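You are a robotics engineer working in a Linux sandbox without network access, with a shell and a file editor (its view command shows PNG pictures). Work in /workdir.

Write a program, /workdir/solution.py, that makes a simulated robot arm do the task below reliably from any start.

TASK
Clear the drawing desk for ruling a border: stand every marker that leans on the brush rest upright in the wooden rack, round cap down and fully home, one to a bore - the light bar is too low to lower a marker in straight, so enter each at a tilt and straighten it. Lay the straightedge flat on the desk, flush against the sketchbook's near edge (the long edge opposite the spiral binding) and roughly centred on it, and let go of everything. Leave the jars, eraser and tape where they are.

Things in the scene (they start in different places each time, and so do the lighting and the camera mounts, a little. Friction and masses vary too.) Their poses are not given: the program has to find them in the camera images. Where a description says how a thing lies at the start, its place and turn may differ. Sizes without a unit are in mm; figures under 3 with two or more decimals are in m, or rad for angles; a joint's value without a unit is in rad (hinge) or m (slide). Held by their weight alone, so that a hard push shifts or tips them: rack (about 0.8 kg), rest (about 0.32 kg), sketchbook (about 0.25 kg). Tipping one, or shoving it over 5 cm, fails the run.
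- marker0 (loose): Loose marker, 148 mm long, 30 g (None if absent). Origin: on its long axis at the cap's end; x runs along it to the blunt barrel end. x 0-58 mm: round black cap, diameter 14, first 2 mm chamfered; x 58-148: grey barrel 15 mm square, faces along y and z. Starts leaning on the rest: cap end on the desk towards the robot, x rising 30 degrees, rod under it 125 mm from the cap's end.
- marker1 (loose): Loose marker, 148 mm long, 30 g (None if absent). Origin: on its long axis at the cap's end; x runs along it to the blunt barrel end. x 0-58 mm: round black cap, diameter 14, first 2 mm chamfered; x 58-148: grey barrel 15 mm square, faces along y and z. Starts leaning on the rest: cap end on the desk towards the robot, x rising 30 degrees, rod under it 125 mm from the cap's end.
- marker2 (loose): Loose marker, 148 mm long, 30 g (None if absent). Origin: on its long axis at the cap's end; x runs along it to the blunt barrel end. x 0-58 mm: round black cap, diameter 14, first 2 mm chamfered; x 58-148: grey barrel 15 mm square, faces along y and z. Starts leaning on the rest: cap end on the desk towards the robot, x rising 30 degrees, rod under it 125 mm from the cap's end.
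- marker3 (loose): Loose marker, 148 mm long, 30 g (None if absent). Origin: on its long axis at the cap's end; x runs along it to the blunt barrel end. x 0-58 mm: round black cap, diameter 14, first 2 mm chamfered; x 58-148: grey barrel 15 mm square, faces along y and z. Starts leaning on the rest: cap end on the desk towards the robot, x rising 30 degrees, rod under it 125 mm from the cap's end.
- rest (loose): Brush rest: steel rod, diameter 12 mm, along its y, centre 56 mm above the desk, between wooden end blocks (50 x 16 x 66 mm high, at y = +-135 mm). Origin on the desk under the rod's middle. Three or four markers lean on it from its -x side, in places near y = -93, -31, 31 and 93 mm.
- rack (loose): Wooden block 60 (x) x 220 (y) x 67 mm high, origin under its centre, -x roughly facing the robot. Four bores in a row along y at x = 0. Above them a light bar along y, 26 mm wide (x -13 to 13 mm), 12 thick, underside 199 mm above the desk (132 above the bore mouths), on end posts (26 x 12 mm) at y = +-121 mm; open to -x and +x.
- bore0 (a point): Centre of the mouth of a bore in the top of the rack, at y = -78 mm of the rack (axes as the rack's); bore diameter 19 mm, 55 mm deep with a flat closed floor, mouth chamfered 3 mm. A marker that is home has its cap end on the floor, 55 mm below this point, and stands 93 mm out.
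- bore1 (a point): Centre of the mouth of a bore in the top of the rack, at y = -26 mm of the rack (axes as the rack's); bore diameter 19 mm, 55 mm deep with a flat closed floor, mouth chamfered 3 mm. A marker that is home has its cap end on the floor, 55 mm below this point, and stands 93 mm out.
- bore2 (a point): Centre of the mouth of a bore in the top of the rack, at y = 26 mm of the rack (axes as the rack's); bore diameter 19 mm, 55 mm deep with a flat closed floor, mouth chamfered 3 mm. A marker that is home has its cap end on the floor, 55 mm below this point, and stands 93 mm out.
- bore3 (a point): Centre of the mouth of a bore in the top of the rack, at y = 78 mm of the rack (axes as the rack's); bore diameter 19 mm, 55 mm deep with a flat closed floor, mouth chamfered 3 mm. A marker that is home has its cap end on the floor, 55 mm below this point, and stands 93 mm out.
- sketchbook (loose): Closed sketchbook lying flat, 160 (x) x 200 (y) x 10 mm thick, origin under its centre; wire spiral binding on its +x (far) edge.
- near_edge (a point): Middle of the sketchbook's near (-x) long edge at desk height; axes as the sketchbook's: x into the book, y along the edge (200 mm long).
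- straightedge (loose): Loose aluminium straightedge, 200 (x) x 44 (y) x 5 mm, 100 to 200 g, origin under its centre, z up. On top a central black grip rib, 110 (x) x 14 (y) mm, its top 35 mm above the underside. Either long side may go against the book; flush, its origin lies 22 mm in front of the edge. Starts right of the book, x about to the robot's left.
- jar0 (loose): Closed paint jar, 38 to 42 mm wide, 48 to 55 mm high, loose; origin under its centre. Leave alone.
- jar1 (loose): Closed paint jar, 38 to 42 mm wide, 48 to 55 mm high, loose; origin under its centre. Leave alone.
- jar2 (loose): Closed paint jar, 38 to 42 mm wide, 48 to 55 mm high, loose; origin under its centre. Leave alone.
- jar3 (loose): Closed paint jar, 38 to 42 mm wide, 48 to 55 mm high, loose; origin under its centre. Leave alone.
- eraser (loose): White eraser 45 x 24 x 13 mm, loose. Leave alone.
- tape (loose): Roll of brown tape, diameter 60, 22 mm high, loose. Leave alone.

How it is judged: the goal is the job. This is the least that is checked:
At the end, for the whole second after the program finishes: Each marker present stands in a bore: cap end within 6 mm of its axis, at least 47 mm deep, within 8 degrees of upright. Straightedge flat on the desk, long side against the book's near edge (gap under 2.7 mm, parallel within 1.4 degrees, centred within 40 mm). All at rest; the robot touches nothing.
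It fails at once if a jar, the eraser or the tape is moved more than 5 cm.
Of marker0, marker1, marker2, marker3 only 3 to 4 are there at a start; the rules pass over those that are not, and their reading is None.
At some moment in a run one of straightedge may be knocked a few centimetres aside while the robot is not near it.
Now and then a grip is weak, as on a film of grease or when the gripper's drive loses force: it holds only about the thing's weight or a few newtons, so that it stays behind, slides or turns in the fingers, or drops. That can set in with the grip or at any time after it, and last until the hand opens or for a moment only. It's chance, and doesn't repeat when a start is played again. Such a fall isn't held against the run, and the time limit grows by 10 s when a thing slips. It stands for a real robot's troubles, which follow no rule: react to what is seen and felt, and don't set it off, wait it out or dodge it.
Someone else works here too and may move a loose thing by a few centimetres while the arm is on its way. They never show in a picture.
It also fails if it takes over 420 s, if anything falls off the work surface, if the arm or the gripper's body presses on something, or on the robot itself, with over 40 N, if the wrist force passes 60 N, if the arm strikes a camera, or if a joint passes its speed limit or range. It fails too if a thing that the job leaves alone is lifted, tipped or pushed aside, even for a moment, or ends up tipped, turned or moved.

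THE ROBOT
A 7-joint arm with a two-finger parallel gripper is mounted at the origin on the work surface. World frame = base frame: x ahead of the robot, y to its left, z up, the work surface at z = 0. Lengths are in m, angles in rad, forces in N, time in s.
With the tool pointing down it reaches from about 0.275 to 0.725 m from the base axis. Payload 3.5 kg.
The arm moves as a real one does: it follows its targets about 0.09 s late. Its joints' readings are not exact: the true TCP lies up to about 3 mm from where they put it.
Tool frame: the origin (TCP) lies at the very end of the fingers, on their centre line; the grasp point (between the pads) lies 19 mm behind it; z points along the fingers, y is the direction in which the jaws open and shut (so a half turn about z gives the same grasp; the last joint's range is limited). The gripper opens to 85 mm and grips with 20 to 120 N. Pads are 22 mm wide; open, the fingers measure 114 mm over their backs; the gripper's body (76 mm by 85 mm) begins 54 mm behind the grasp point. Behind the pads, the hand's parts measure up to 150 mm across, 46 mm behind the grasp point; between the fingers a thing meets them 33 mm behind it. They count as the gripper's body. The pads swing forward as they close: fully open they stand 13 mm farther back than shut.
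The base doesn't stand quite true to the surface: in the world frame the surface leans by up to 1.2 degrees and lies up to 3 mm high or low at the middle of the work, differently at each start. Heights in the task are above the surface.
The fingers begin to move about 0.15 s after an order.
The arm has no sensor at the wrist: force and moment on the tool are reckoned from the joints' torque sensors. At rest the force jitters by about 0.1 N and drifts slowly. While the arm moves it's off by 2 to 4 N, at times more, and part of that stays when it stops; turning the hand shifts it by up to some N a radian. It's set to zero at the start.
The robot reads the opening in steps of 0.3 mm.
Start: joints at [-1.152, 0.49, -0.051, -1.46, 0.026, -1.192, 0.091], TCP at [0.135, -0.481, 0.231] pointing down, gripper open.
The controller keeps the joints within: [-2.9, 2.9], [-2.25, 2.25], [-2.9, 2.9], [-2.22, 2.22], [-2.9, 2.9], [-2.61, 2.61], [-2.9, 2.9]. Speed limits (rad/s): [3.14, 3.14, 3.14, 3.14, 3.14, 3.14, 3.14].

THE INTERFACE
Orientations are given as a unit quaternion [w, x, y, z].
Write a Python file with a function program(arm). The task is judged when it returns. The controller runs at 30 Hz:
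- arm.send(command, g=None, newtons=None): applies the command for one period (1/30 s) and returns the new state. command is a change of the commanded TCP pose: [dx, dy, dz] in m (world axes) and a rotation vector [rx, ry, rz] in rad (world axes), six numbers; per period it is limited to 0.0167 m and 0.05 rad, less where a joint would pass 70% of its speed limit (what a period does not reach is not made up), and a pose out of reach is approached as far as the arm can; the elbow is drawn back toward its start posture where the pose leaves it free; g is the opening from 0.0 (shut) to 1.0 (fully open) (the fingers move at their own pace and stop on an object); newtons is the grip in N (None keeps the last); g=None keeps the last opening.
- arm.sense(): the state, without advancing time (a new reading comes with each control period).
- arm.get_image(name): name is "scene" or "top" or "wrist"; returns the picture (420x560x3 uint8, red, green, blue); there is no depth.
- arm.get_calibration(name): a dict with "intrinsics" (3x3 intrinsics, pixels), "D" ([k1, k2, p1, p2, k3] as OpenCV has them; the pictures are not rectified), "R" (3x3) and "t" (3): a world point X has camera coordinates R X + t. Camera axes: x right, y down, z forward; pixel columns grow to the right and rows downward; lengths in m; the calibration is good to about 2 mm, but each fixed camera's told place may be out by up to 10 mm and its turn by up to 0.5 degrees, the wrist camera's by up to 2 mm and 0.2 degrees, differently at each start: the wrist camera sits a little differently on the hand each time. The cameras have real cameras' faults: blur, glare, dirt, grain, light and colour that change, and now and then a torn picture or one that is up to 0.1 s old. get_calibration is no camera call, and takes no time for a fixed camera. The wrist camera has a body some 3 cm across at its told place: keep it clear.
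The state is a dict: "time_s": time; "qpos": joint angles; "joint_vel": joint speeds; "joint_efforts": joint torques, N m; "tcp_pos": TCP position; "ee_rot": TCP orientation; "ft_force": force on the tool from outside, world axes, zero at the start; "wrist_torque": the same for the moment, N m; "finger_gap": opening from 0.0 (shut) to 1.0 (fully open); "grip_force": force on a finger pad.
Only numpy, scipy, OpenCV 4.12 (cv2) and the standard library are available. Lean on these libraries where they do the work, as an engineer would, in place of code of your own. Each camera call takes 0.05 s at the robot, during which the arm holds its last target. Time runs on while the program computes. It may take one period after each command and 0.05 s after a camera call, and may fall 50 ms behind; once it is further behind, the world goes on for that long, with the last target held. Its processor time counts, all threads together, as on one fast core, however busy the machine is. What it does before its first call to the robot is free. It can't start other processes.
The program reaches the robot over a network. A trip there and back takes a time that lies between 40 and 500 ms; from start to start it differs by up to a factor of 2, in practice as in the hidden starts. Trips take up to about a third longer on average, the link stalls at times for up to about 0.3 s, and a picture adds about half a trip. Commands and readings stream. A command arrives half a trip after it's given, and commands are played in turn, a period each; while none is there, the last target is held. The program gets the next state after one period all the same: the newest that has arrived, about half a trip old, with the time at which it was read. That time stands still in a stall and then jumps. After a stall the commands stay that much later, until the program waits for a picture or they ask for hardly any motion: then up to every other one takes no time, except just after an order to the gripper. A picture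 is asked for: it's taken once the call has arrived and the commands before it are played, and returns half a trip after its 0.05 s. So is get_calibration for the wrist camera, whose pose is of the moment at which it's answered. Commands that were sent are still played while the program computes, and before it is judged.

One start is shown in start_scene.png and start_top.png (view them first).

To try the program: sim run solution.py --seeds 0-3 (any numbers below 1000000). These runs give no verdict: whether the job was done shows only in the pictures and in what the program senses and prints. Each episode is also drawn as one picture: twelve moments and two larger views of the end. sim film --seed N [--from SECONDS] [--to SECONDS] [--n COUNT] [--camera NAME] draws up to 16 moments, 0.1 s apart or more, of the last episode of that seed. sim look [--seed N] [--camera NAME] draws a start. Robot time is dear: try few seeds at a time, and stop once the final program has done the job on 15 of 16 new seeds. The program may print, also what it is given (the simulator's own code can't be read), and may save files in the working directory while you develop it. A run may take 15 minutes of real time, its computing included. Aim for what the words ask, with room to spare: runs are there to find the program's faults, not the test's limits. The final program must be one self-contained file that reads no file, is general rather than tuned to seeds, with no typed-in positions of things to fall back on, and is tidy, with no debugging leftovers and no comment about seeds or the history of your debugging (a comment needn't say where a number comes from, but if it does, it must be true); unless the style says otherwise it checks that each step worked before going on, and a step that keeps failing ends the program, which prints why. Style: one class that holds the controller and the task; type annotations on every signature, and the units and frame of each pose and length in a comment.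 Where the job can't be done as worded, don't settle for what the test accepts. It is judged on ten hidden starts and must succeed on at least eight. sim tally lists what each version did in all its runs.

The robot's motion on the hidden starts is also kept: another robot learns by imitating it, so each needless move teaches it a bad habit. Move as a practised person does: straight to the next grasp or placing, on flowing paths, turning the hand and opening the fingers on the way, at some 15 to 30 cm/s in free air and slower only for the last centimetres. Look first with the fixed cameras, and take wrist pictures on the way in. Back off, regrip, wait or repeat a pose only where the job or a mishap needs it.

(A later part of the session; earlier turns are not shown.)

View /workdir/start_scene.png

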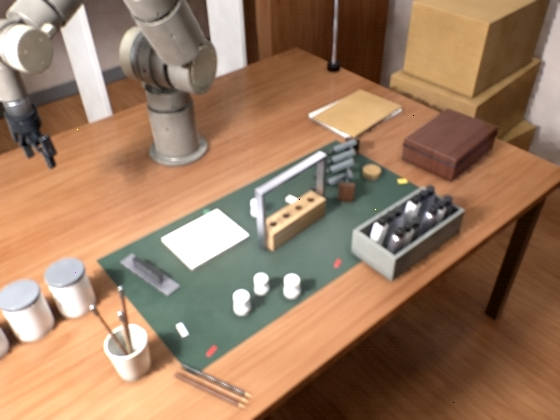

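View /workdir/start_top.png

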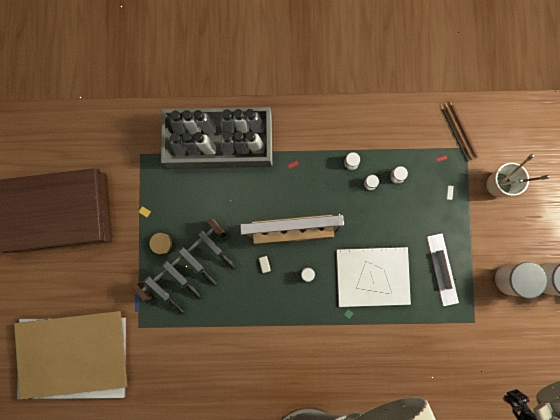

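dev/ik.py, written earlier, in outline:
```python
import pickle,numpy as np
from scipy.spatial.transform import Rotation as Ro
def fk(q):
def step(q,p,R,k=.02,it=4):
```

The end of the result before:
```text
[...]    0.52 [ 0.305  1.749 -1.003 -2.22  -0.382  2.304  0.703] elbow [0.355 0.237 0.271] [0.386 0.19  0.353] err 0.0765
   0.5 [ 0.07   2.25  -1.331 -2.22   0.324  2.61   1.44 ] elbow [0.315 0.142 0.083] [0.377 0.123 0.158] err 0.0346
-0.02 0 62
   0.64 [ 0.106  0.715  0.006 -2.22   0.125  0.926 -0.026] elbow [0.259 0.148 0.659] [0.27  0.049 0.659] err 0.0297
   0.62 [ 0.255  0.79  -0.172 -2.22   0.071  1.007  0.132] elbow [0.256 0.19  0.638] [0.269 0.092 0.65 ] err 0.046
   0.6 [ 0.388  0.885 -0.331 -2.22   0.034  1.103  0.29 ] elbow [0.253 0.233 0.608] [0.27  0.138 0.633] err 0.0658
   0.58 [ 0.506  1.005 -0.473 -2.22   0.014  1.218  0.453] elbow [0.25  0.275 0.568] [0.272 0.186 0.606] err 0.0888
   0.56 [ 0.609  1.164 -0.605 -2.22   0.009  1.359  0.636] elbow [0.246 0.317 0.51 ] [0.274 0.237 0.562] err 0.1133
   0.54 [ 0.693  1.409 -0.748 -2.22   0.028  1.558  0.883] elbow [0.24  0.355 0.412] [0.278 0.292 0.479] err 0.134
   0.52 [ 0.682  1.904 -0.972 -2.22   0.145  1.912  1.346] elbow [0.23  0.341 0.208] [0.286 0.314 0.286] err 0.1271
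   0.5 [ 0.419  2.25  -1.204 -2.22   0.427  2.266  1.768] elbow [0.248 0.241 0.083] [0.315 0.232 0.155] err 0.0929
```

```bash
cd /workdir; cat > dev/ik2.py <<'E'
from ik import *
log,pics=pickle.load(open('data/ex.pkl','rb'))
Q=np.array([l[0]['qpos'] for l in log]);T=np.array([l[0]['time_s'] for l in log])
# null-space motion against candidates
rows=[];ys=[]
for i in range(10,len(Q)-12,6):
    a,b=Q[i],Q[i+6]
    if T[i+6]-T[i]>.27:continue
    q=(a+b)/2;J=fk(q)[2];n=np.linalg.svd(J)[2][-1];n*=np.sign(n[2])
    rows.append(np.r_[n*(Q0-q),n*(b-a)]);ys.append(n@(b-a))
    if i%36==10:print(i,q,n,round(ys[-1],4),round(n@(Q0-q),3))
A=np.array(rows);y=np.array(ys)
for cols in (list(range(7)),[2]):
    x=np.linalg.lstsq(A[:,cols],y,rcond=None)[0];print(x/6,np.std(y),np.std(y-A[:,cols]@x))
B=A[:,:7].sum(1,keepdims=True);x=np.linalg.lstsq(B,y,rcond=None)[0];print(x/6*1000,np.std(y-B@x))
E
PYTHONPATH=dev python3 dev/ik2.py
cat > dev/limit.py <<'E'
import numpy as np, cv2, pickle, time, os
from scipy.spatial.transform import Rotation as Ro
def ori(yaw,pitch):
    return Ro.from_euler('z',yaw,degrees=True)*Ro.from_euler('y',-pitch,degrees=True)*Ro.from_euler('x',np.pi)
def program(arm):
    s=arm.sense(); log=[]
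    st={'p':np.array([.135,-.481,.231]),'R':Ro.from_quat(s['ee_rot'],scalar_first=True)}
    def send(c,g=None):
        s=arm.send(c,g); log.append((s,st['p'].copy(),st['R'].as_quat(scalar_first=True),g));return s
    def go(p,R,T,g=None):
        n=int(T*30);p0=st['p'].copy();dr=(R*st['R'].inv()).as_rotvec();u0=0
        for i in range(1,n+1):
            t=i/n;u=t*t*(3-2*t)
            c=np.r_[(np.array(p)-p0),dr]*(u-u0);u0=u
            st['p']+=c[:3];st['R']=Ro.from_rotvec(c[3:])*st['R'];send(c,g)
        for i in range(12):s=send(np.zeros(6))
        print(p,s['qpos'].round(2),(s['tcp_pos']-st['p']).round(4),(Ro.from_quat(s['ee_rot'],scalar_first=True)*st['R'].inv()).as_rotvec().round(4))
        pickle.dump(log,open('/workdir/data/lim.pkl','wb'))
        return s['qpos'][1]<1.3
    go([.5,-.1,.2],ori(0,0),2,.2)
    go([.63,.1,.17],ori(0,62),2)
    for x in (.61,.59,.57,.55):
        if not go([x,.1,.17],ori(0,62),.5):break
    go([.5,.1,.2],ori(0,0),2)
    go([.6,0,.17],ori(-20,62),2)
    for x in (.58,.56,.54):
        if not go([x,0,.17],ori(-20,62),.5):break
E
sim run dev/limit.py --seeds 0
```

```text
10 [-1.14   0.495 -0.046 -1.47   0.025 -1.186  0.088] [-0.439 -0.24   0.68  -0.271 -0.356  0.047  0.29 ] -0.0011 0.0
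46 [-0.81   0.585  0.127 -1.48  -0.077 -1.073 -0.042] [-0.43  -0.198  0.658 -0.291 -0.391  0.042  0.322] -0.015 0.041
82 [-0.583  0.66   0.163 -1.435 -0.112 -1.041 -0.11 ] [-0.407 -0.186  0.64  -0.297 -0.429  0.041  0.34 ] -0.017 0.137
118 [-0.287  0.648  0.125 -1.499 -0.088 -0.986 -0.039] [-0.408 -0.191  0.63  -0.292 -0.436  0.046  0.352] -0.0128 0.247
154 [ 0.271  0.442 -0.006 -1.667 -0.005 -1.017  0.55 ] [-0.474 -0.227  0.666 -0.268 -0.339  0.041  0.301] -0.0115 0.423
190 [ 0.465  0.541 -0.001 -1.554 -0.011 -1.038  0.803] [-0.431 -0.225  0.652 -0.277 -0.392  0.049  0.325] -0.0061 0.396
226 [ 0.536  0.674  0.013 -1.444 -0.055 -0.977  0.885] [-0.376 -0.214  0.617 -0.286 -0.47   0.053  0.355] -0.0035 0.308
262 [ 0.958  0.625 -0.507 -1.964 -0.187 -0.078  0.819] [-0.054 -0.045  0.052 -0.166 -0.708  0.134  0.667] -0.0388 -0.725
298 [ 0.96   0.693 -0.537 -2.159  0.195  0.479  0.329] [-0.234 -0.284  0.339  0.055  0.48  -0.164 -0.699] 0.0693 1.116
334 [ 0.901  0.96  -0.352 -2.195  0.46   1.118  0.262] [-0.408 -0.405  0.542 -0.104  0.072  0.085 -0.593] -0.0001 0.99
370 [ 0.82   1.039 -0.33  -2.069  0.414  1.068  0.25 ] [-0.402 -0.385  0.548 -0.112  0.059  0.08  -0.606] 0.0012 0.98
406 [ 0.761  0.906 -0.323 -2.012  0.324  0.7    0.192] [-0.354 -0.319  0.486 -0.045  0.295 -0.033 -0.668] 0.0173 0.959
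442 [ 0.951  0.538 -0.547 -2.026  0.345  0.105  0.074] [-0.085 -0.064  0.059  0.138  0.649 -0.153 -0.722] 0.0136 0.268
478 [ 0.961  0.43  -0.452 -1.934  0.184 -0.327 -0.077] [-0.225 -0.189  0.356 -0.217 -0.637  0.123  0.565] 0.0027 0.594
514 [ 0.896  0.466 -0.171 -1.702  0.086 -0.895 -0.277] [-0.428 -0.252  0.627 -0.257 -0.414  0.064  0.344] 0.0017 1.016
550 [ 0.973  0.491 -0.231 -1.71   0.069 -0.904 -0.052] [-0.409 -0.265  0.615 -0.251 -0.433  0.057  0.36 ] 0.0058 0.971
586 [ 1.276  0.693 -0.671 -1.776  0.096 -0.783  1.103] [-0.199 -0.33   0.454 -0.198 -0.593  0.052  0.502] 0.0325 0.282
[ 0.001  0.01   0.017  0.026  0.02   0.017 -0.001] 0.02104693727454691 0.008795980582943043
[0.017] 0.02104693727454691 0.01672571882740804
[2.35] 0.018573310550221073
seed 0: ran (17.36 s)
  peaks (forces smoothed over 0.04 s; joint_speed as a share of its limit): {'wrist_N': 1.17, 'joint_speed': 0.54}
  printed:
    [0.5, -0.1, 0.2] [-0.24  0.45  0.23 -1.6  -0.11 -1.1   0.01] [ 0.0001 -0.0005  0.0003] [-0.0028 -0.0067  0.001 ]
    [0.63, 0.1, 0.17] [ 0.71  0.85 -0.32 -2.1   0.43  0.79  0.15] [0.0008 0.0004 0.0003] [ 0.0006 -0.0065 -0.0004]
    [0.61, 0.1, 0.17] [ 0.73  0.84 -0.32 -2.15  0.45  0.83  0.16] [ 0.0003 -0.0002  0.0004] [ 0.0004 -0.0069 -0.0012]
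    [0.59, 0.1, 0.17] [ 0.78  0.85 -0.34 -2.21  0.46  0.87  0.2 ] [0.0001 0.0002 0.0003] [ 0.0008 -0.0068 -0.0009]
    [0.57, 0.1, 0.17] [ 1.    1.07 -0.58 -2.22  0.37  0.89  0.56] [0.0043 0.0024 0.    ] [-0.0021 -0.0068 -0.0023]
    [0.55, 0.1, 0.17] [ 1.04  1.04 -0.56 -2.22  0.44  0.86  0.51] [0.0137 0.0103 0.0002] [-0.0043 -0.0035 -0.012 ]
    [0.5, 0.1, 0.2] [ 0.42  0.62 -0.17 -1.38  0.09 -1.15  0.26] [ 0.0111  0.0076 -0.0008] [-0.0147 -0.0002 -0.0038]
    [0.6, 0, 0.17] [ 1.02  1.27 -0.8  -1.94  0.59  0.46  0.67] [ 0.0139  0.0113 -0.0017] [-0.0058  0.0028 -0.0096]
    [0.58, 0, 0.17] [ 1.04  1.21 -0.76 -1.99  0.67  0.49  0.57] [ 0.0135  0.0094 -0.0001] [-0.0061 -0.0006 -0.0131]
    [0.56, 0, 0.17] [ 1.06  1.18 -0.73 -2.04  0.72  0.52  0.52] [ 0.0136  0.0093 -0.0001] [-0.0061 -0.0007 -0.0132]
    [0.54, 0, 0.17] [ 1.09  1.16 -0.71 -2.09  0.75  0.55  0.51] [ 0.0135  0.0093 -0.0001] [-0.0061 -0.0005 -0.0133]
seed 0 drawn, picture: /workdir/pics/film_21_0.png
1 run
```

```bash
cd /workdir; cat > dev/ik3.py <<'E'
from ik import *
from scipy.optimize import least_squares
log,pics=pickle.load(open('data/ex.pkl','rb'));log2=pickle.load(open('data/lim.pkl','rb'))
def prep(log):
    T=np.array([l[0]['time_s'] for l in log]);Q=np.array([l[0]['qpos'] for l in log])
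    T,i=np.unique(T,return_index=True);Q=Q[i];t=np.arange(0,T[-1],1/30)
    return np.array([np.interp(t,T,Q[:,j]) for j in range(7)]).T
rows=[]
for Q in (prep(log),prep(log2)):
  for i in range(10,len(Q)-6,4):
    a,b=Q[i],Q[i+4];q=(a+b)/2
    if q[3]<-2.2:continue
    J=fk(q)[2];U,S,V=np.linalg.svd(J);n=V[-1];n*=np.sign(n[2]);rows.append((q,n,(b-a)/4,S[-1],np.linalg.norm(J@(b-a)/4)))
q=np.array([r[0] for r in rows]);n=np.array([r[1] for r in rows]);d=np.array([r[2] for r in rows]);y=(n*d).sum(1);sp=np.array([r[4] for r in rows])
for name,A in (('lin',n*(Q0-q)),('lin+c',np.c_[n*(Q0-q),n]),('lin+W',np.c_[n*(Q0-q),(n*d)[:,1:]])):
    x=np.linalg.lstsq(A,y,rcond=None)[0];print(name,x*100,y.std(),(y-A@x).std())
W=np.array([0,1,1,1,1,1,0]);g=(n*(Q0-q))@W
for i in range(0,len(y),4):print(q[i],round(y[i]*100,2),round(g[i],2),round(sp[i]*100,2))
E
PYTHONPATH=dev python3 dev/ik3.py
```

```text
lin [0.024 1.16  1.787 2.4   1.267 1.573 0.072] 0.003653302691283432 0.0014191460422844275
lin+c [ 0.043  2.719  2.015  2.792  1.239  0.871  0.258 -0.309  0.068 -0.053  0.39   0.226 -1.967  0.71 ] 0.003653302691283432 0.0012606932956091103
lin+W [  0.018   0.623   1.551   3.456   1.222   0.424   0.064  44.454  28.537 -16.632  44.622  57.339  37.956] 0.003653302691283432 0.001087071810829004
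[-1.136  0.494 -0.045 -1.471  0.024 -1.184  0.086] 0.01 -0.01 0.84
[-1.001  0.496  0.013 -1.517 -0.005 -1.122  0.043] -0.12 -0.07 2.23
[-0.831  0.568  0.112 -1.495 -0.066 -1.074 -0.029] -0.26 -0.14 2.28
[-0.734  0.655  0.179 -1.405 -0.121 -1.079 -0.097] -0.14 -0.17 0.36
[-0.71   0.678  0.186 -1.376 -0.129 -1.086 -0.118] -0.07 -0.16 0.18
[-0.67   0.676  0.172 -1.39  -0.12  -1.072 -0.121] -0.25 -0.16 0.73
[-0.496  0.652  0.159 -1.468 -0.11  -1.017 -0.094] -0.3 -0.17 1.21
[-0.366  0.653  0.156 -1.486 -0.109 -0.994 -0.068] -0.14 -0.17 0.21
[-0.33   0.661  0.149 -1.482 -0.107 -0.992 -0.064] -0.07 -0.17 0.09
[-0.283  0.646  0.123 -1.502 -0.087 -0.985 -0.036] -0.22 -0.15 0.42
[-0.071  0.548  0.05  -1.607 -0.034 -0.971  0.164] -0.23 -0.13 0.98
[ 0.219  0.454 -0.001 -1.666 -0.007 -1.005  0.487] -0.22 -0.12 0.91
[ 0.375  0.427 -0.016 -1.657 -0.002 -1.046  0.678] -0.1 -0.11 0.17
[ 0.416  0.425 -0.023 -1.645 -0.    -1.06   0.729] -0.0 -0.1 0.01
[ 0.436  0.466 -0.021 -1.615  0.    -1.051  0.753] -0.16 -0.08 0.37
[ 0.482  0.597  0.016 -1.503 -0.022 -1.033  0.839] -0.1 -0.06 0.47
[ 0.504  0.678  0.039 -1.42  -0.041 -1.036  0.887] -0.03 -0.04 0.08
[ 0.51   0.697  0.044 -1.397 -0.045 -1.039  0.898] -0.0 -0.04 0.0
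[ 0.536  0.673  0.012 -1.446 -0.056 -0.975  0.884] -0.07 -0.05 0.95
[ 0.661  0.589 -0.13  -1.657 -0.122 -0.682  0.854] -0.15 -0.09 1.81
[ 0.893  0.589 -0.418 -1.909 -0.205 -0.218  0.848] -0.39 -0.25 1.97
[ 1.036  0.707 -0.632 -2.081 -0.056  0.242  0.656] 1.35 0.57 1.38
[ 1.     0.705 -0.601 -2.142  0.069  0.402  0.473] 0.79 0.57 0.22
[ 0.976  0.693 -0.573 -2.155  0.116  0.432  0.402] 0.3 0.53 0.08
[ 0.946  0.71  -0.498 -2.172  0.265  0.565  0.276] 1.1 0.39 1.07
[ 0.902  0.957 -0.353 -2.197  0.458  1.112  0.261] -0.0 0.06 0.19
[ 0.892  0.97  -0.349 -2.183  0.457  1.118  0.262] -0.01 0.05 0.17
[ 0.84   1.026 -0.335 -2.106  0.432  1.107  0.255] 0.0 0.07 0.06
[ 0.826  1.042 -0.33  -2.081  0.426  1.102  0.252] 0.0 0.07 0.06
[ 0.819  1.038 -0.33  -2.067  0.412  1.06   0.249] 0.03 0.1 0.67
[ 0.779  1.002 -0.332 -2.003  0.348  0.848  0.231] 0.17 0.2 0.38
[ 0.757  0.986 -0.32  -1.98   0.334  0.781  0.213] 0.14 0.21 0.21
[ 0.754  0.952 -0.315 -1.991  0.331  0.746  0.199] 0.38 0.2 0.53
[ 0.811  0.738 -0.381 -2.061  0.305  0.495  0.166] 0.59 0.24 0.99
[ 0.912  0.564 -0.501 -2.048  0.328  0.192  0.099] 0.18 0.16 0.19
[ 0.948  0.54  -0.544 -2.029  0.342  0.116  0.082] 0.11 0.11 0.1
[ 0.953  0.531 -0.547 -2.022  0.343  0.081  0.058] 0.24 0.09 0.61
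[ 0.968  0.48  -0.527 -1.993  0.274 -0.087 -0.004] -0.09 -0.04 1.55
[ 0.958  0.425 -0.439 -1.925  0.174 -0.359 -0.087] 0.06 0.03 1.98
[ 0.919  0.417 -0.3   -1.82   0.116 -0.649 -0.191] 0.08 0.04 1.88
[ 0.898  0.46  -0.182 -1.712  0.088 -0.875 -0.27 ] 0.03 0.02 1.3
[ 0.892  0.489 -0.133 -1.663  0.077 -0.964 -0.298] 0.01 0.01 0.19
[ 0.89   0.496 -0.122 -1.652  0.074 -0.984 -0.304] 0.01 0.0 0.02
[ 0.918  0.494 -0.161 -1.674  0.074 -0.954 -0.214] 0.04 0.02 1.64
[ 1.048  0.497 -0.323 -1.748  0.061 -0.849  0.166] 0.17 0.09 3.21
[ 1.218  0.585 -0.544 -1.79   0.061 -0.775  0.713] 0.37 0.21 3.8
[ 1.28   0.728 -0.701 -1.764  0.109 -0.796  1.22 ] 0.59 0.34 3.41
[ 1.234  0.823 -0.754 -1.709  0.135 -0.864  1.589] 0.73 0.43 2.13
[-0.943  0.384 -0.027 -1.642  0.012 -1.114  0.054] -0.17 -0.1 2.88
[-0.58   0.312  0.087 -1.774 -0.03  -1.051  0.06 ] -0.42 -0.23 3.46
[-0.318  0.396  0.219 -1.675 -0.097 -1.073  0.042] -0.56 -0.3 2.05
[-0.236  0.453  0.214 -1.594 -0.107 -1.098  0.006] -0.51 -0.27 0.03
[-0.166  0.438  0.145 -1.638 -0.071 -0.991  0.001] -0.42 -0.23 1.45
[ 0.109  0.376 -0.034 -1.918 -0.055 -0.424  0.13 ] -0.46 -0.25 2.8
[ 0.611  0.647 -0.378 -2.079  0.187  0.347  0.195] 0.69 0.31 2.36
[ 0.704  0.844 -0.322 -2.099  0.423  0.77   0.145] 0.0 0.09 0.46
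[ 0.708  0.852 -0.319 -2.104  0.434  0.795  0.146] 0.01 0.07 0.12
[ 0.735  0.844 -0.316 -2.155  0.45   0.831  0.157] -0.0 0.05 0.01
[ 0.75   0.844 -0.317 -2.177  0.457  0.848  0.168] -0.27 0.04 0.22
[ 0.976  0.723 -0.599 -2.075  0.261  0.211  0.372] 0.7 0.25 2.45
[ 0.695  0.546 -0.404 -1.745  0.114 -0.56   0.302] 0.25 0.1 2.52
[ 0.458  0.601 -0.204 -1.431  0.1   -1.083  0.253] 0.26 0.16 1.15
[ 0.417  0.615 -0.152 -1.382  0.08  -1.155  0.262] 0.23 0.14 0.06
[ 0.476  0.574 -0.209 -1.506  0.044 -0.959  0.325] 0.19 0.1 1.92
[ 0.774  0.646 -0.524 -1.811 -0.021 -0.336  0.585] 0.13 -0.02 2.79
[ 1.003  1.082 -0.794 -1.958  0.313  0.274  0.714] 0.76 0.3 2.12
[ 1.02   1.268 -0.801 -1.944  0.584  0.459  0.669] 0.66 0.21 0.13
[ 1.016  1.239 -0.781 -1.951  0.636  0.469  0.601] 0.47 0.15 0.2
[ 1.034  1.21  -0.758 -1.991  0.677  0.491  0.558] 0.32 0.1 0.04
[ 1.048  1.188 -0.739 -2.025  0.708  0.514  0.531] 0.2 0.07 0.19
[ 1.056  1.175 -0.728 -2.041  0.725  0.524  0.513] 0.14 0.04 0.03
```

```bash
cd /workdir; cat > dev/p1.py <<'E'
"""Stand the markers in the rack and lay the straightedge against the sketchbook.

Things are found by matching the edges of their known shapes, first in the top camera's picture
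and again in a wrist picture on the way in. Grasps and insertions are rehearsed on a model of the
arm and the hand, and the first variant that is in reach and clear of everything is carried out.

Conventions: lengths in m, angles in rad, times in s, forces in N, unless a comment says otherwise.
A Pose is a 4x4 matrix from a thing's own frame (as the task defines it) to the world frame, unless
a comment names another frame. The hand's own frame is the tool frame, with its origin at the TCP.
"""
from __future__ import annotations

import itertools
from types import SimpleNamespace
from typing import Any, Callable, Iterable, Iterator, Sequence

import cv2
import numpy as np
from scipy.ndimage import convolve1d
from scipy.spatial.transform import Rotation

Array = np.ndarray
Pose = np.ndarray
Part = tuple[Pose, Array, bool, int]  # centre in the thing's frame, half sizes (m), round, edge cue
Boxes = tuple[Array, Array]  # centre poses (n, 4, 4) and half sizes (n, 3) in m
Shape = SimpleNamespace  # see make_shape
View = SimpleNamespace  # see make_view
Match = SimpleNamespace  # see refine
Leg = tuple[Pose, float]  # hand pose to pass (world) and the speed on the way there (m/s)

MM, DEG = 1e-3, np.pi / 180
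ANY, LIGHT, DARK, WARM = range(4)  # how a part differs from what is seen behind it


# ---------------------------------------------------------------- geometry

def shift(x: float = 0.0, y: float = 0.0, z: float = 0.0) -> Pose:
    """A translation (m)."""
    pose = np.eye(4)
    pose[:3, 3] = x, y, z
    return pose


def turn(axis: str, angle: float) -> Pose:
    """A rotation (rad) about the x, y or z axis."""
    i, j = {"x": (1, 2), "y": (2, 0), "z": (0, 1)}[axis]
    pose = np.eye(4)
    pose[i, i] = pose[j, j] = np.cos(angle)
    pose[j, i], pose[i, j] = np.sin(angle), -np.sin(angle)
    return pose


def from_twist(twist: Array) -> Pose:
    """The pose of a translation (m) and a rotation vector (rad)."""
    pose = shift(*twist[:3])
    pose[:3, :3] = cv2.Rodrigues(np.asarray(twist[3:], float))[0]
    return pose


def to_twist(pose: Pose) -> Array:
    """A pose's translation (m) and rotation vector (rad)."""
    return np.r_[pose[:3, 3], Rotation.from_matrix(pose[:3, :3]).as_rotvec()]


def inv(pose: Pose) -> Pose:
    return np.linalg.inv(pose)


def apply(pose: Pose, points: Array | Sequence[float]) -> Array:
    """Points (m) taken from a pose's own frame to the frame that it is given in."""
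    return np.asarray(points) @ pose[:3, :3].T + pose[:3, 3]


def unit(vectors: Array) -> Array:
    return vectors / (np.linalg.norm(vectors, axis=-1, keepdims=True) + 1e-12)


def heading(pose: Pose) -> float:
    """Direction (rad) of a pose's x axis about the vertical."""
    return float(np.arctan2(pose[1, 0], pose[0, 0]))


def join(groups: Iterable[Boxes]) -> Boxes:
    frames, halves = zip((np.zeros((0, 4, 4)), np.zeros((0, 3))), *groups)
    return np.concatenate(frames), np.concatenate(halves)


def in_boxes(boxes: Boxes, points: Array) -> Array:
    """Points (n, 3) in the frame of each box: (boxes, n, 3), m."""
    return (points[None] - boxes[0][:, None, :3, 3]) @ boxes[0][:, :3, :3]


def distance(boxes: Boxes, points: Array) -> float:
    """Least distance (m, negative inside) of any point from any box; both in one frame."""
    over = np.abs(in_boxes(boxes, points)) - boxes[1][:, None]
    outside = np.linalg.norm(np.maximum(over, 0), axis=-1)
    return float(np.min(outside + np.minimum(over.max(axis=-1), 0), initial=1.0))


def hidden(boxes: Boxes, eye: Array, points: Array) -> Array:
    """Whether each box lies between the eye and each point (m, all in one frame): (boxes, n)."""
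    start = in_boxes(boxes, eye[None])
    ray = in_boxes(boxes, points) - start + 1e-12
    half = boxes[1][:, None] - 0.3 * MM
    near, far = (-half - start) / ray, (half - start) / ray
    enter, leave = np.minimum(near, far).max(axis=-1), np.maximum(near, far).min(axis=-1)
    return (enter < leave) & (enter < 1) & (leave > 0)


# ---------------------------------------------------------------- shapes

def block(x: tuple[float, float], y: tuple[float, float], z: tuple[float, float],
          cue: int = ANY) -> Part:
    """A box between the given bounds (mm, the thing's frame)."""
    low, high = np.array([x, y, z]).T * MM
    return shift(*(low + high) / 2), np.abs(high - low) / 2, False, cue


def rod(start: Sequence[float], end: Sequence[float], radius: float, cue: int = ANY) -> Part:
    """A cylinder between two points (mm, the thing's frame); its own x is its axis."""
    a, b = np.array(start) * MM, np.array(end) * MM
    frame = shift(*(a + b) / 2)
    frame[:3, :3] = Rotation.align_vectors([b - a], [[1, 0, 0]])[0].as_matrix()
    return frame, np.array([np.linalg.norm(b - a) / 2, radius * MM, radius * MM]), True, cue


def part_edges(half: Array, is_round: bool, step: float) -> Iterator[tuple]:
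    """Samples of a part's edges in its own frame (m): point, tangent, the two faces' normals and
    an offset, which is a cylinder's signed radius for its outline and 0 for a sharp edge."""
    axes = np.eye(3)
    for i in range(1 if is_round else 3):
        count = max(3, round(2 * half[i] / step))
        u, v = axes[i - 1], axes[i - 2]
        for along in (np.arange(count) + 1) / (count + 1) * 2 - 1:
            middle = axes[i] * half[i] * along
            for a in (-1, 1):
                if is_round:
                    yield middle, axes[i], u, -u, a * half[1]
                    continue
                for b in (-1, 1):
                    yield middle + (a * u + b * v) * half, axes[i], a * u, b * v, 0.0
    if is_round:
        for end, angle in itertools.product((-1, 1), np.arange(16) * np.pi / 8):
            radial = np.array([0, np.cos(angle), np.sin(angle)])
            yield (end * axes[0] + radial) * half, np.cross(axes[0], radial), end * axes[0], radial, 0.0


def make_shape(parts: Sequence[Part], step: float) -> Shape:
    """A thing's boxes and edge samples, about `step` (m) apart, in its own frame."""
    rows = [(apply(frame, point), *(frame[:3, :3] @ v for v in vectors), offset, index, cue)
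            for index, (frame, half, is_round, cue) in enumerate(parts)
            for point, *vectors, offset in part_edges(half, is_round, step)]
    names = "points", "tangents", "face_a", "face_b", "offsets", "owners", "cues"
    return SimpleNamespace(frames=np.array([p[0] for p in parts]), halves=np.array([p[1] for p in parts]),
                           **{name: np.array(column) for name, column in zip(names, zip(*rows))})


def boxes_of(shape: Shape, pose: Pose) -> Boxes:
    return pose @ shape.frames, shape.halves


def hand_boxes(gap: float) -> Boxes:
    """The gripper's links, its body and the wrist camera in the tool frame, at an opening (m)."""
    pad = gap / MM / 2  # mm from the centre line, like all figures here
    back = 57.5 - np.sqrt(57.5 ** 2 - (pad - 5.7) ** 2)  # the pads' swing on their inner links
    parts = [block((-38, 38), (-42.5, 42.5), (-170, -73)), block((-45, 45), (-45, 45), (-300, -170)),
             block((63, 97), (-32, 2), (-163, -127))]
    for side in (-1, 1):
        parts.append(block((-11, 11), (side * pad, side * (pad + 8)), (-20 - back, -back)))
        parts.append(block((-11, 11), (side * pad, side * (pad + 14.5)), (-40 - back, -18 - back)))
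        for start, end, width in (((pad + 10, -36 - back), (pad + 26, -51 - back), 12),
                                  ((pad + 26, -51 - back), (60, -93 - back), 11),
                                  ((pad + 7.5, -44 - back), (13, -102), 19.5)):
            a, b = np.array([start, end]) * [side, 1] * MM
            frame = shift(0, *(a + b) / 2) @ turn("x", np.arctan2(*(b - a)[::-1]))
            parts.append((frame, np.array([width * MM, np.linalg.norm(b - a) / 2 + 5 * MM, 6.5 * MM]),
                          False, ANY))
    return np.array([p[0] for p in parts]), np.array([p[1] for p in parts])


MARKER = make_shape([rod((0.7, 0, 0), (58, 0, 0), 7), block((58, 148), (-7.5, 7.5), (-7.5, 7.5))], 5 * MM)
REST = make_shape([rod((0, -127, 56), (0, 127, 56), 6, LIGHT), block((-25, 25), (127, 143), (0, 66), WARM),
                   block((-25, 25), (-143, -127), (0, 66), WARM)], 8 * MM)
RACK = make_shape([block((-30, 30), (-110, 110), (0, 67), WARM), block((-13, 13), (-127, 127), (199, 211)),
                   block((-13, 13), (115, 127), (0, 199)), block((-13, 13), (-127, -115), (0, 199))], 10 * MM)
BOOK = make_shape([block((-80, 80), (-100, 100), (0, 10), LIGHT)], 7 * MM)
RULE = make_shape([block((-100, 100), (-22, 22), (0, 5), LIGHT), block((-55, 55), (-7, 7), (5, 35), DARK)], 7 * MM)
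NO_BOXES = join([])


# ---------------------------------------------------------------- vision

def make_view(image: Array, calibration: dict, camera: Pose, screen: Boxes) -> View:
    """A rectified picture taken from the pose `camera`, with `screen` (world) in the way."""
    matrix = calibration["intrinsics"]
    rectified = cv2.undistort(cv2.medianBlur(image, 3), matrix, calibration["D"]).astype(np.float32)
    smooth = cv2.GaussianBlur(rectified, (0, 0), 0.7)
    noise = np.median(np.linalg.norm(smooth[::4, 2::4] - smooth[::4, ::4], axis=-1)) / 2  # grey levels / px
    return SimpleNamespace(image=smooth, noise=float(noise), matrix=matrix @ inv(camera)[:3], eye=camera[:3, 3],
                           focal=matrix[0, 0], screen=screen, fields={})


def project(view: View, points: Array) -> Array:
    """Pixels (column + row * 1j) of world points (m)."""
    rays = apply(view.matrix, points)
    return (rays[..., 0] + 1j * rays[..., 1]) / np.maximum(rays[..., 2], 1e-3)


def outline(view: View, shape: Shape, pose: Pose, screen: Boxes | None) -> SimpleNamespace:
    """The edge samples that face the camera: points (m, the thing's frame), pixels, outward normals
    in the picture and cues. Given a screen (world), only those in the picture and in plain sight."""
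    eye = apply(inv(pose), view.eye)
    sight = eye - shape.points
    front_a, front_b = (sight * shape.face_a).sum(1) > 0, (sight * shape.face_b).sum(1) > 0
    across = unit(np.cross(shape.tangents, sight)) * shape.offsets[:, None]
    points = shape.points + across
    world = apply(pose, points)
    pixels = project(view, world)
    normals = 1j * (project(view, apply(pose, points + MM * shape.tangents)) - pixels)
    outward = project(view, apply(pose, points + MM * unit(shape.face_a + shape.face_b + across))) - pixels
    normals *= np.where((normals * outward.conj()).real < 0, -1, 1) / (np.abs(normals) + 1e-9)
    own = hidden((shape.frames, shape.halves), eye, points)
    own[shape.owners, np.arange(len(points))] = False
    keep = (front_a | front_b) & ~own.any(axis=0)
    total = int(keep.sum())
    if screen is not None:
        rows, columns = view.image.shape[:2]
        keep &= (pixels.real > 5) & (pixels.real < columns - 6) & (pixels.imag > 5) & (pixels.imag < rows - 6)
        keep &= ~hidden(join([view.screen, screen]), view.eye, world).any(axis=0)
    crease = front_a & front_b
    return SimpleNamespace(points=points[keep], pixels=pixels[keep], normals=normals[keep], crease=crease[keep],
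                           cues=np.where(crease, ANY, shape.cues)[keep], share=keep.sum() / max(total, 1))


def edge_fields(view: View, blur: float) -> Array:
    """For each cue, a picture of edge directions (complex, size up to 1) at a blur in pixels.
    The field for ANY holds doubled angles, so that an edge's sign does not count."""
    if blur not in view.fields:
        smooth = cv2.GaussianBlur(view.image, (0, 0), blur)
        mix = np.float32([[0.33, 0.34, 0.33], [1.0, -0.7, -0.3]])  # brightness, warmth
        light, warm = (cv2.merge([cv2.Sobel(c, -1, 1, 0), cv2.Sobel(c, -1, 0, 1)]).view(np.complex64)[..., 0]
                       for c in cv2.split(cv2.transform(smooth, mix)))
        light, warm = (g / (3 * np.median(np.abs(g[::4, ::4])) + 3) for g in (light, warm))
        power_light, power_warm = np.abs(light) ** 2, np.abs(warm) ** 2
        fields = np.empty((4, *light.shape), np.complex64)
        fields[ANY] = (light * light + warm * warm) / (power_light + power_warm + 1)
        fields[DARK] = light / np.sqrt(power_light + 1)
        fields[LIGHT] = -fields[DARK]
        fields[WARM] = -warm / np.sqrt(power_warm + 1)
        fields[:, [0, -1]] = fields[:, :, [0, -1]] = 0
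        view.fields[blur] = fields
    return view.fields[blur]


def search(view: View, shape: Shape, poses: Sequence[Pose], offsets: Array, step: float,
           keep: int) -> list[Pose]:
    """The best distinct ones of all `poses` moved by all `offsets` (m, world, `step` apart)."""
    pixel = np.linalg.norm(poses[0][:3, 3] + offsets.mean(axis=0) - view.eye) / view.focal  # m
    fields = edge_fields(view, float(np.clip(round(0.35 * step / pixel), 1, 3)))
    _, rows, columns = fields.shape
    moved = (offsets @ view.matrix[:, :3].T).astype(np.float32)
    scores = np.empty((len(poses), len(offsets)))
    for k, pose in enumerate(poses):
        seen = outline(view, shape, shift(*offsets.mean(axis=0)) @ pose, None)
        pick = np.flatnonzero(~seen.crease)
        pick = pick[np.random.default_rng(0).permutation(len(pick))[:64]]
        rays = apply(view.matrix, apply(pose, seen.points[pick])).astype(np.float32)
        scale = 1 / np.maximum(moved[:, 2:] + rays[:, 2], np.float32(1e-3))
        column = np.clip((moved[:, :1] + rays[:, 0]) * scale + 0.5, 0, columns - 1).astype(np.int32)
        row = np.clip((moved[:, 1:2] + rays[:, 1]) * scale + 0.5, 0, rows - 1).astype(np.int32)
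        cues, normals = seen.cues[pick].astype(np.int32), seen.normals[pick]
        wanted = np.where(cues == ANY, normals ** 2, normals).conj().astype(np.complex64)
        scores[k] = (fields.take((cues * rows + row) * columns + column) * wanted).real.mean(axis=1)
    best: list[Pose] = []
    for index in np.argsort(-scores, axis=None)[:40 * keep]:
        pose = shift(*offsets[index % len(offsets)]) @ poses[index // len(offsets)]
        if all(np.linalg.norm(pose[:3, 3] - p[:3, 3]) > 2.5 * step or pose[:3, 0] @ p[:3, 0] < 0.97 for p in best):
            best.append(pose)
            if len(best) == keep:
                break
    return best


def edge_offsets(view: View, seen: SimpleNamespace, reach: float) -> tuple[Array, Array]:
    """For each sample, how far (px) along its normal the picture's edge lies, and a weight (0 to 1)."""
    steps = np.arange(-reach - 1, reach + 1.01, 0.5)
    profile = 0
    for beside in (-1.5j, 0, 1.5j):
        at = seen.pixels[:, None] + seen.normals[:, None] * (steps + beside)
        profile = profile + cv2.remap(view.image, at.real.astype(np.float32), at.imag.astype(np.float32),
                                      cv2.INTER_LINEAR, borderMode=cv2.BORDER_REPLICATE) / 3
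    slope, steps = profile[:, 2:] - profile[:, :-2], steps[1:-1]
    light = slope.mean(axis=-1)
    strength = np.sqrt(3 * light ** 2 + 3 * ((slope - light[..., None]) ** 2).sum(axis=-1))
    before, middle, after = strength[:, :-2], strength[:, 1:-1], strength[:, 2:]
    sign = np.select([seen.cues == LIGHT, seen.cues == DARK], [-1, 1], 0)[:, None]
    peaks = (middle >= before) & (middle > after) & (sign * light[:, 1:-1] >= 0)
    merit = peaks * np.sqrt(middle) * np.exp(-0.5 * (steps[1:-1] / (0.7 * reach)) ** 2)
    best = np.arange(len(merit)), merit.argmax(axis=1)
    fraction = 0.5 * (before[best] - after[best]) / np.minimum(before[best] - 2 * middle[best] + after[best], -1e-6)
    power = (middle[best] * peaks[best]) ** 2
    return steps[1:-1][best[1]] + 0.5 * np.clip(fraction, -1, 1), power / (power + (2 * view.noise + 1) ** 2)


def refine(view: View, shape: Shape, prior: Pose, spread: Sequence[float], screen: Boxes = NO_BOXES,
           reaches: Sequence[float] = (6, 4, 3, 2, 2)) -> Match:
    """Fit a shape to the picture's edges. `spread` is how far the pose may plausibly lie from
    `prior`: along its axes in mm, about them in degrees. `reaches` are the search widths (px).
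    Returns the pose, the share of the visible outline that fits and the share that is visible."""
    stiffness = np.diag(1 / (np.array(spread) * np.repeat([MM, DEG], 3)) ** 2)
    pose, quality = prior, 0.0
    for reach in reaches:
        seen = outline(view, shape, pose, screen)
        if len(seen.points) < 12:
            return SimpleNamespace(pose=pose, quality=0.0, share=0.0)
        offsets, weights = edge_offsets(view, seen, reach)
        weights = weights * np.where(seen.crease, 0.5, 1.0)
        rays = apply(view.matrix, apply(pose, seen.points))
        n = seen.normals
        slope = np.c_[n.real, n.imag, -(n * seen.pixels.conj()).real] / rays[:, 2:] @ view.matrix[:, :3] @ pose[:3, :3]
        jacobian = np.c_[slope, np.cross(seen.points, slope)]
        change, strayed = np.zeros(6), to_twist(inv(prior) @ pose)
        for width in (reach, reach / 2, reach / 3, reach / 3):
            robust = weights / (1 + ((offsets - jacobian @ change) / width) ** 2) ** 2
            change = np.linalg.solve(jacobian.T * robust @ jacobian + stiffness,
                                     jacobian.T * robust @ offsets - stiffness @ strayed)
        pose = pose @ from_twist(change)
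        fits = weights * np.exp(-0.5 * ((offsets - jacobian @ change) / 0.8) ** 2)
        quality = float(fits[~seen.crease].sum() / max((~seen.crease).sum(), 1))
    return SimpleNamespace(pose=pose, quality=quality, share=seen.share)


def grid(radius: float, step: float) -> Array:
    """Points (x, y, 0) in m, `step` apart, that fill a disc about the origin."""
    ticks = np.arange(-(radius // step), radius // step + 1) * step
    points = np.stack([*np.meshgrid(ticks, ticks), np.zeros((len(ticks),) * 2)], axis=-1).reshape(-1, 3)
    return points[np.linalg.norm(points, axis=1) <= radius]
E
cat > dev/draw.py <<'E'
import cv2,numpy as np
def draw(S,view,items,k=2):
    im=cv2.resize(view.image.clip(0,255).astype(np.uint8)[...,::-1],None,fx=k,fy=k,interpolation=cv2.INTER_CUBIC)
    for sh,pose in items:
        o=S.outline(view,sh,pose,S.NO_BOXES)
        for p,c in zip(o.pixels,o.crease):
            cv2.circle(im,(int(((p.real+.5)*k-.5)*8),int(((p.imag+.5)*k-.5)*8)),7,(255,255,0) if c else (0,0,255),-1,cv2.LINE_AA,3)
    return im
E
cat > dev/ttop.py <<'E'
import pickle,glob,time,p1 as S
from p1 import *
from draw import draw
np.set_printoptions(precision=3,suppress=True,linewidth=160)
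ims=[]
for f in sorted(glob.glob('data/s*.pkl')):
    d=pickle.load(open(f,'rb'));c=d['ctop'];T=np.eye(4);T[:3,:3]=c['R'];T[:3,3]=c['t']
    t=time.process_time();v=make_view(d['top'][0],c,inv(T),NO_BOXES);g=grid(.8,.01);g=g[(g[:,0]>.28)]
    it=[];s=f[5:8]
    for sh,ya in((RACK,30),(REST,60),(BOOK,30),(RULE,90)):
        c=search(v,sh,[turn('z',a*DEG) for a in np.arange(-ya,ya+1,6)],g,.01,4)
        ms=[refine(v,sh,p,(20,20,1,.5,.5,10),reaches=(4,3,2)) for p in c];m=max(ms,key=lambda m:m.quality)
        it.append((sh,m.pose));s+=f' | {m.pose[:2,3]} {heading(m.pose)/DEG:.0f} '+str(np.array([m.quality for m in ms]).round(2))
    print(s,round(time.process_time()-t,2));ims.append(draw(S,v,it)[230:690,210:990])
cv2.imwrite('pics/a.png',cv2.resize(np.vstack([np.hstack(ims[i:i+3]) for i in range(0,18,3)]),None,fx=.75,fy=.75,interpolation=cv2.INTER_AREA))
E
export PYTHONPATH=dev OMP_NUM_THREADS=1 OPENBLAS_NUM_THREADS=1; python3 dev/ttop.py
```

View /workdir/pics/a.png

```text
Traceback (most recent call last):
  File "/workdir/dev/ttop.py", line 1, in <module>
    import pickle,glob,time,p1 as S
  File "/workdir/dev/p1.py", line 17, in <module>
    import cv2
ModuleNotFoundError: No module named 'cv2'
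```

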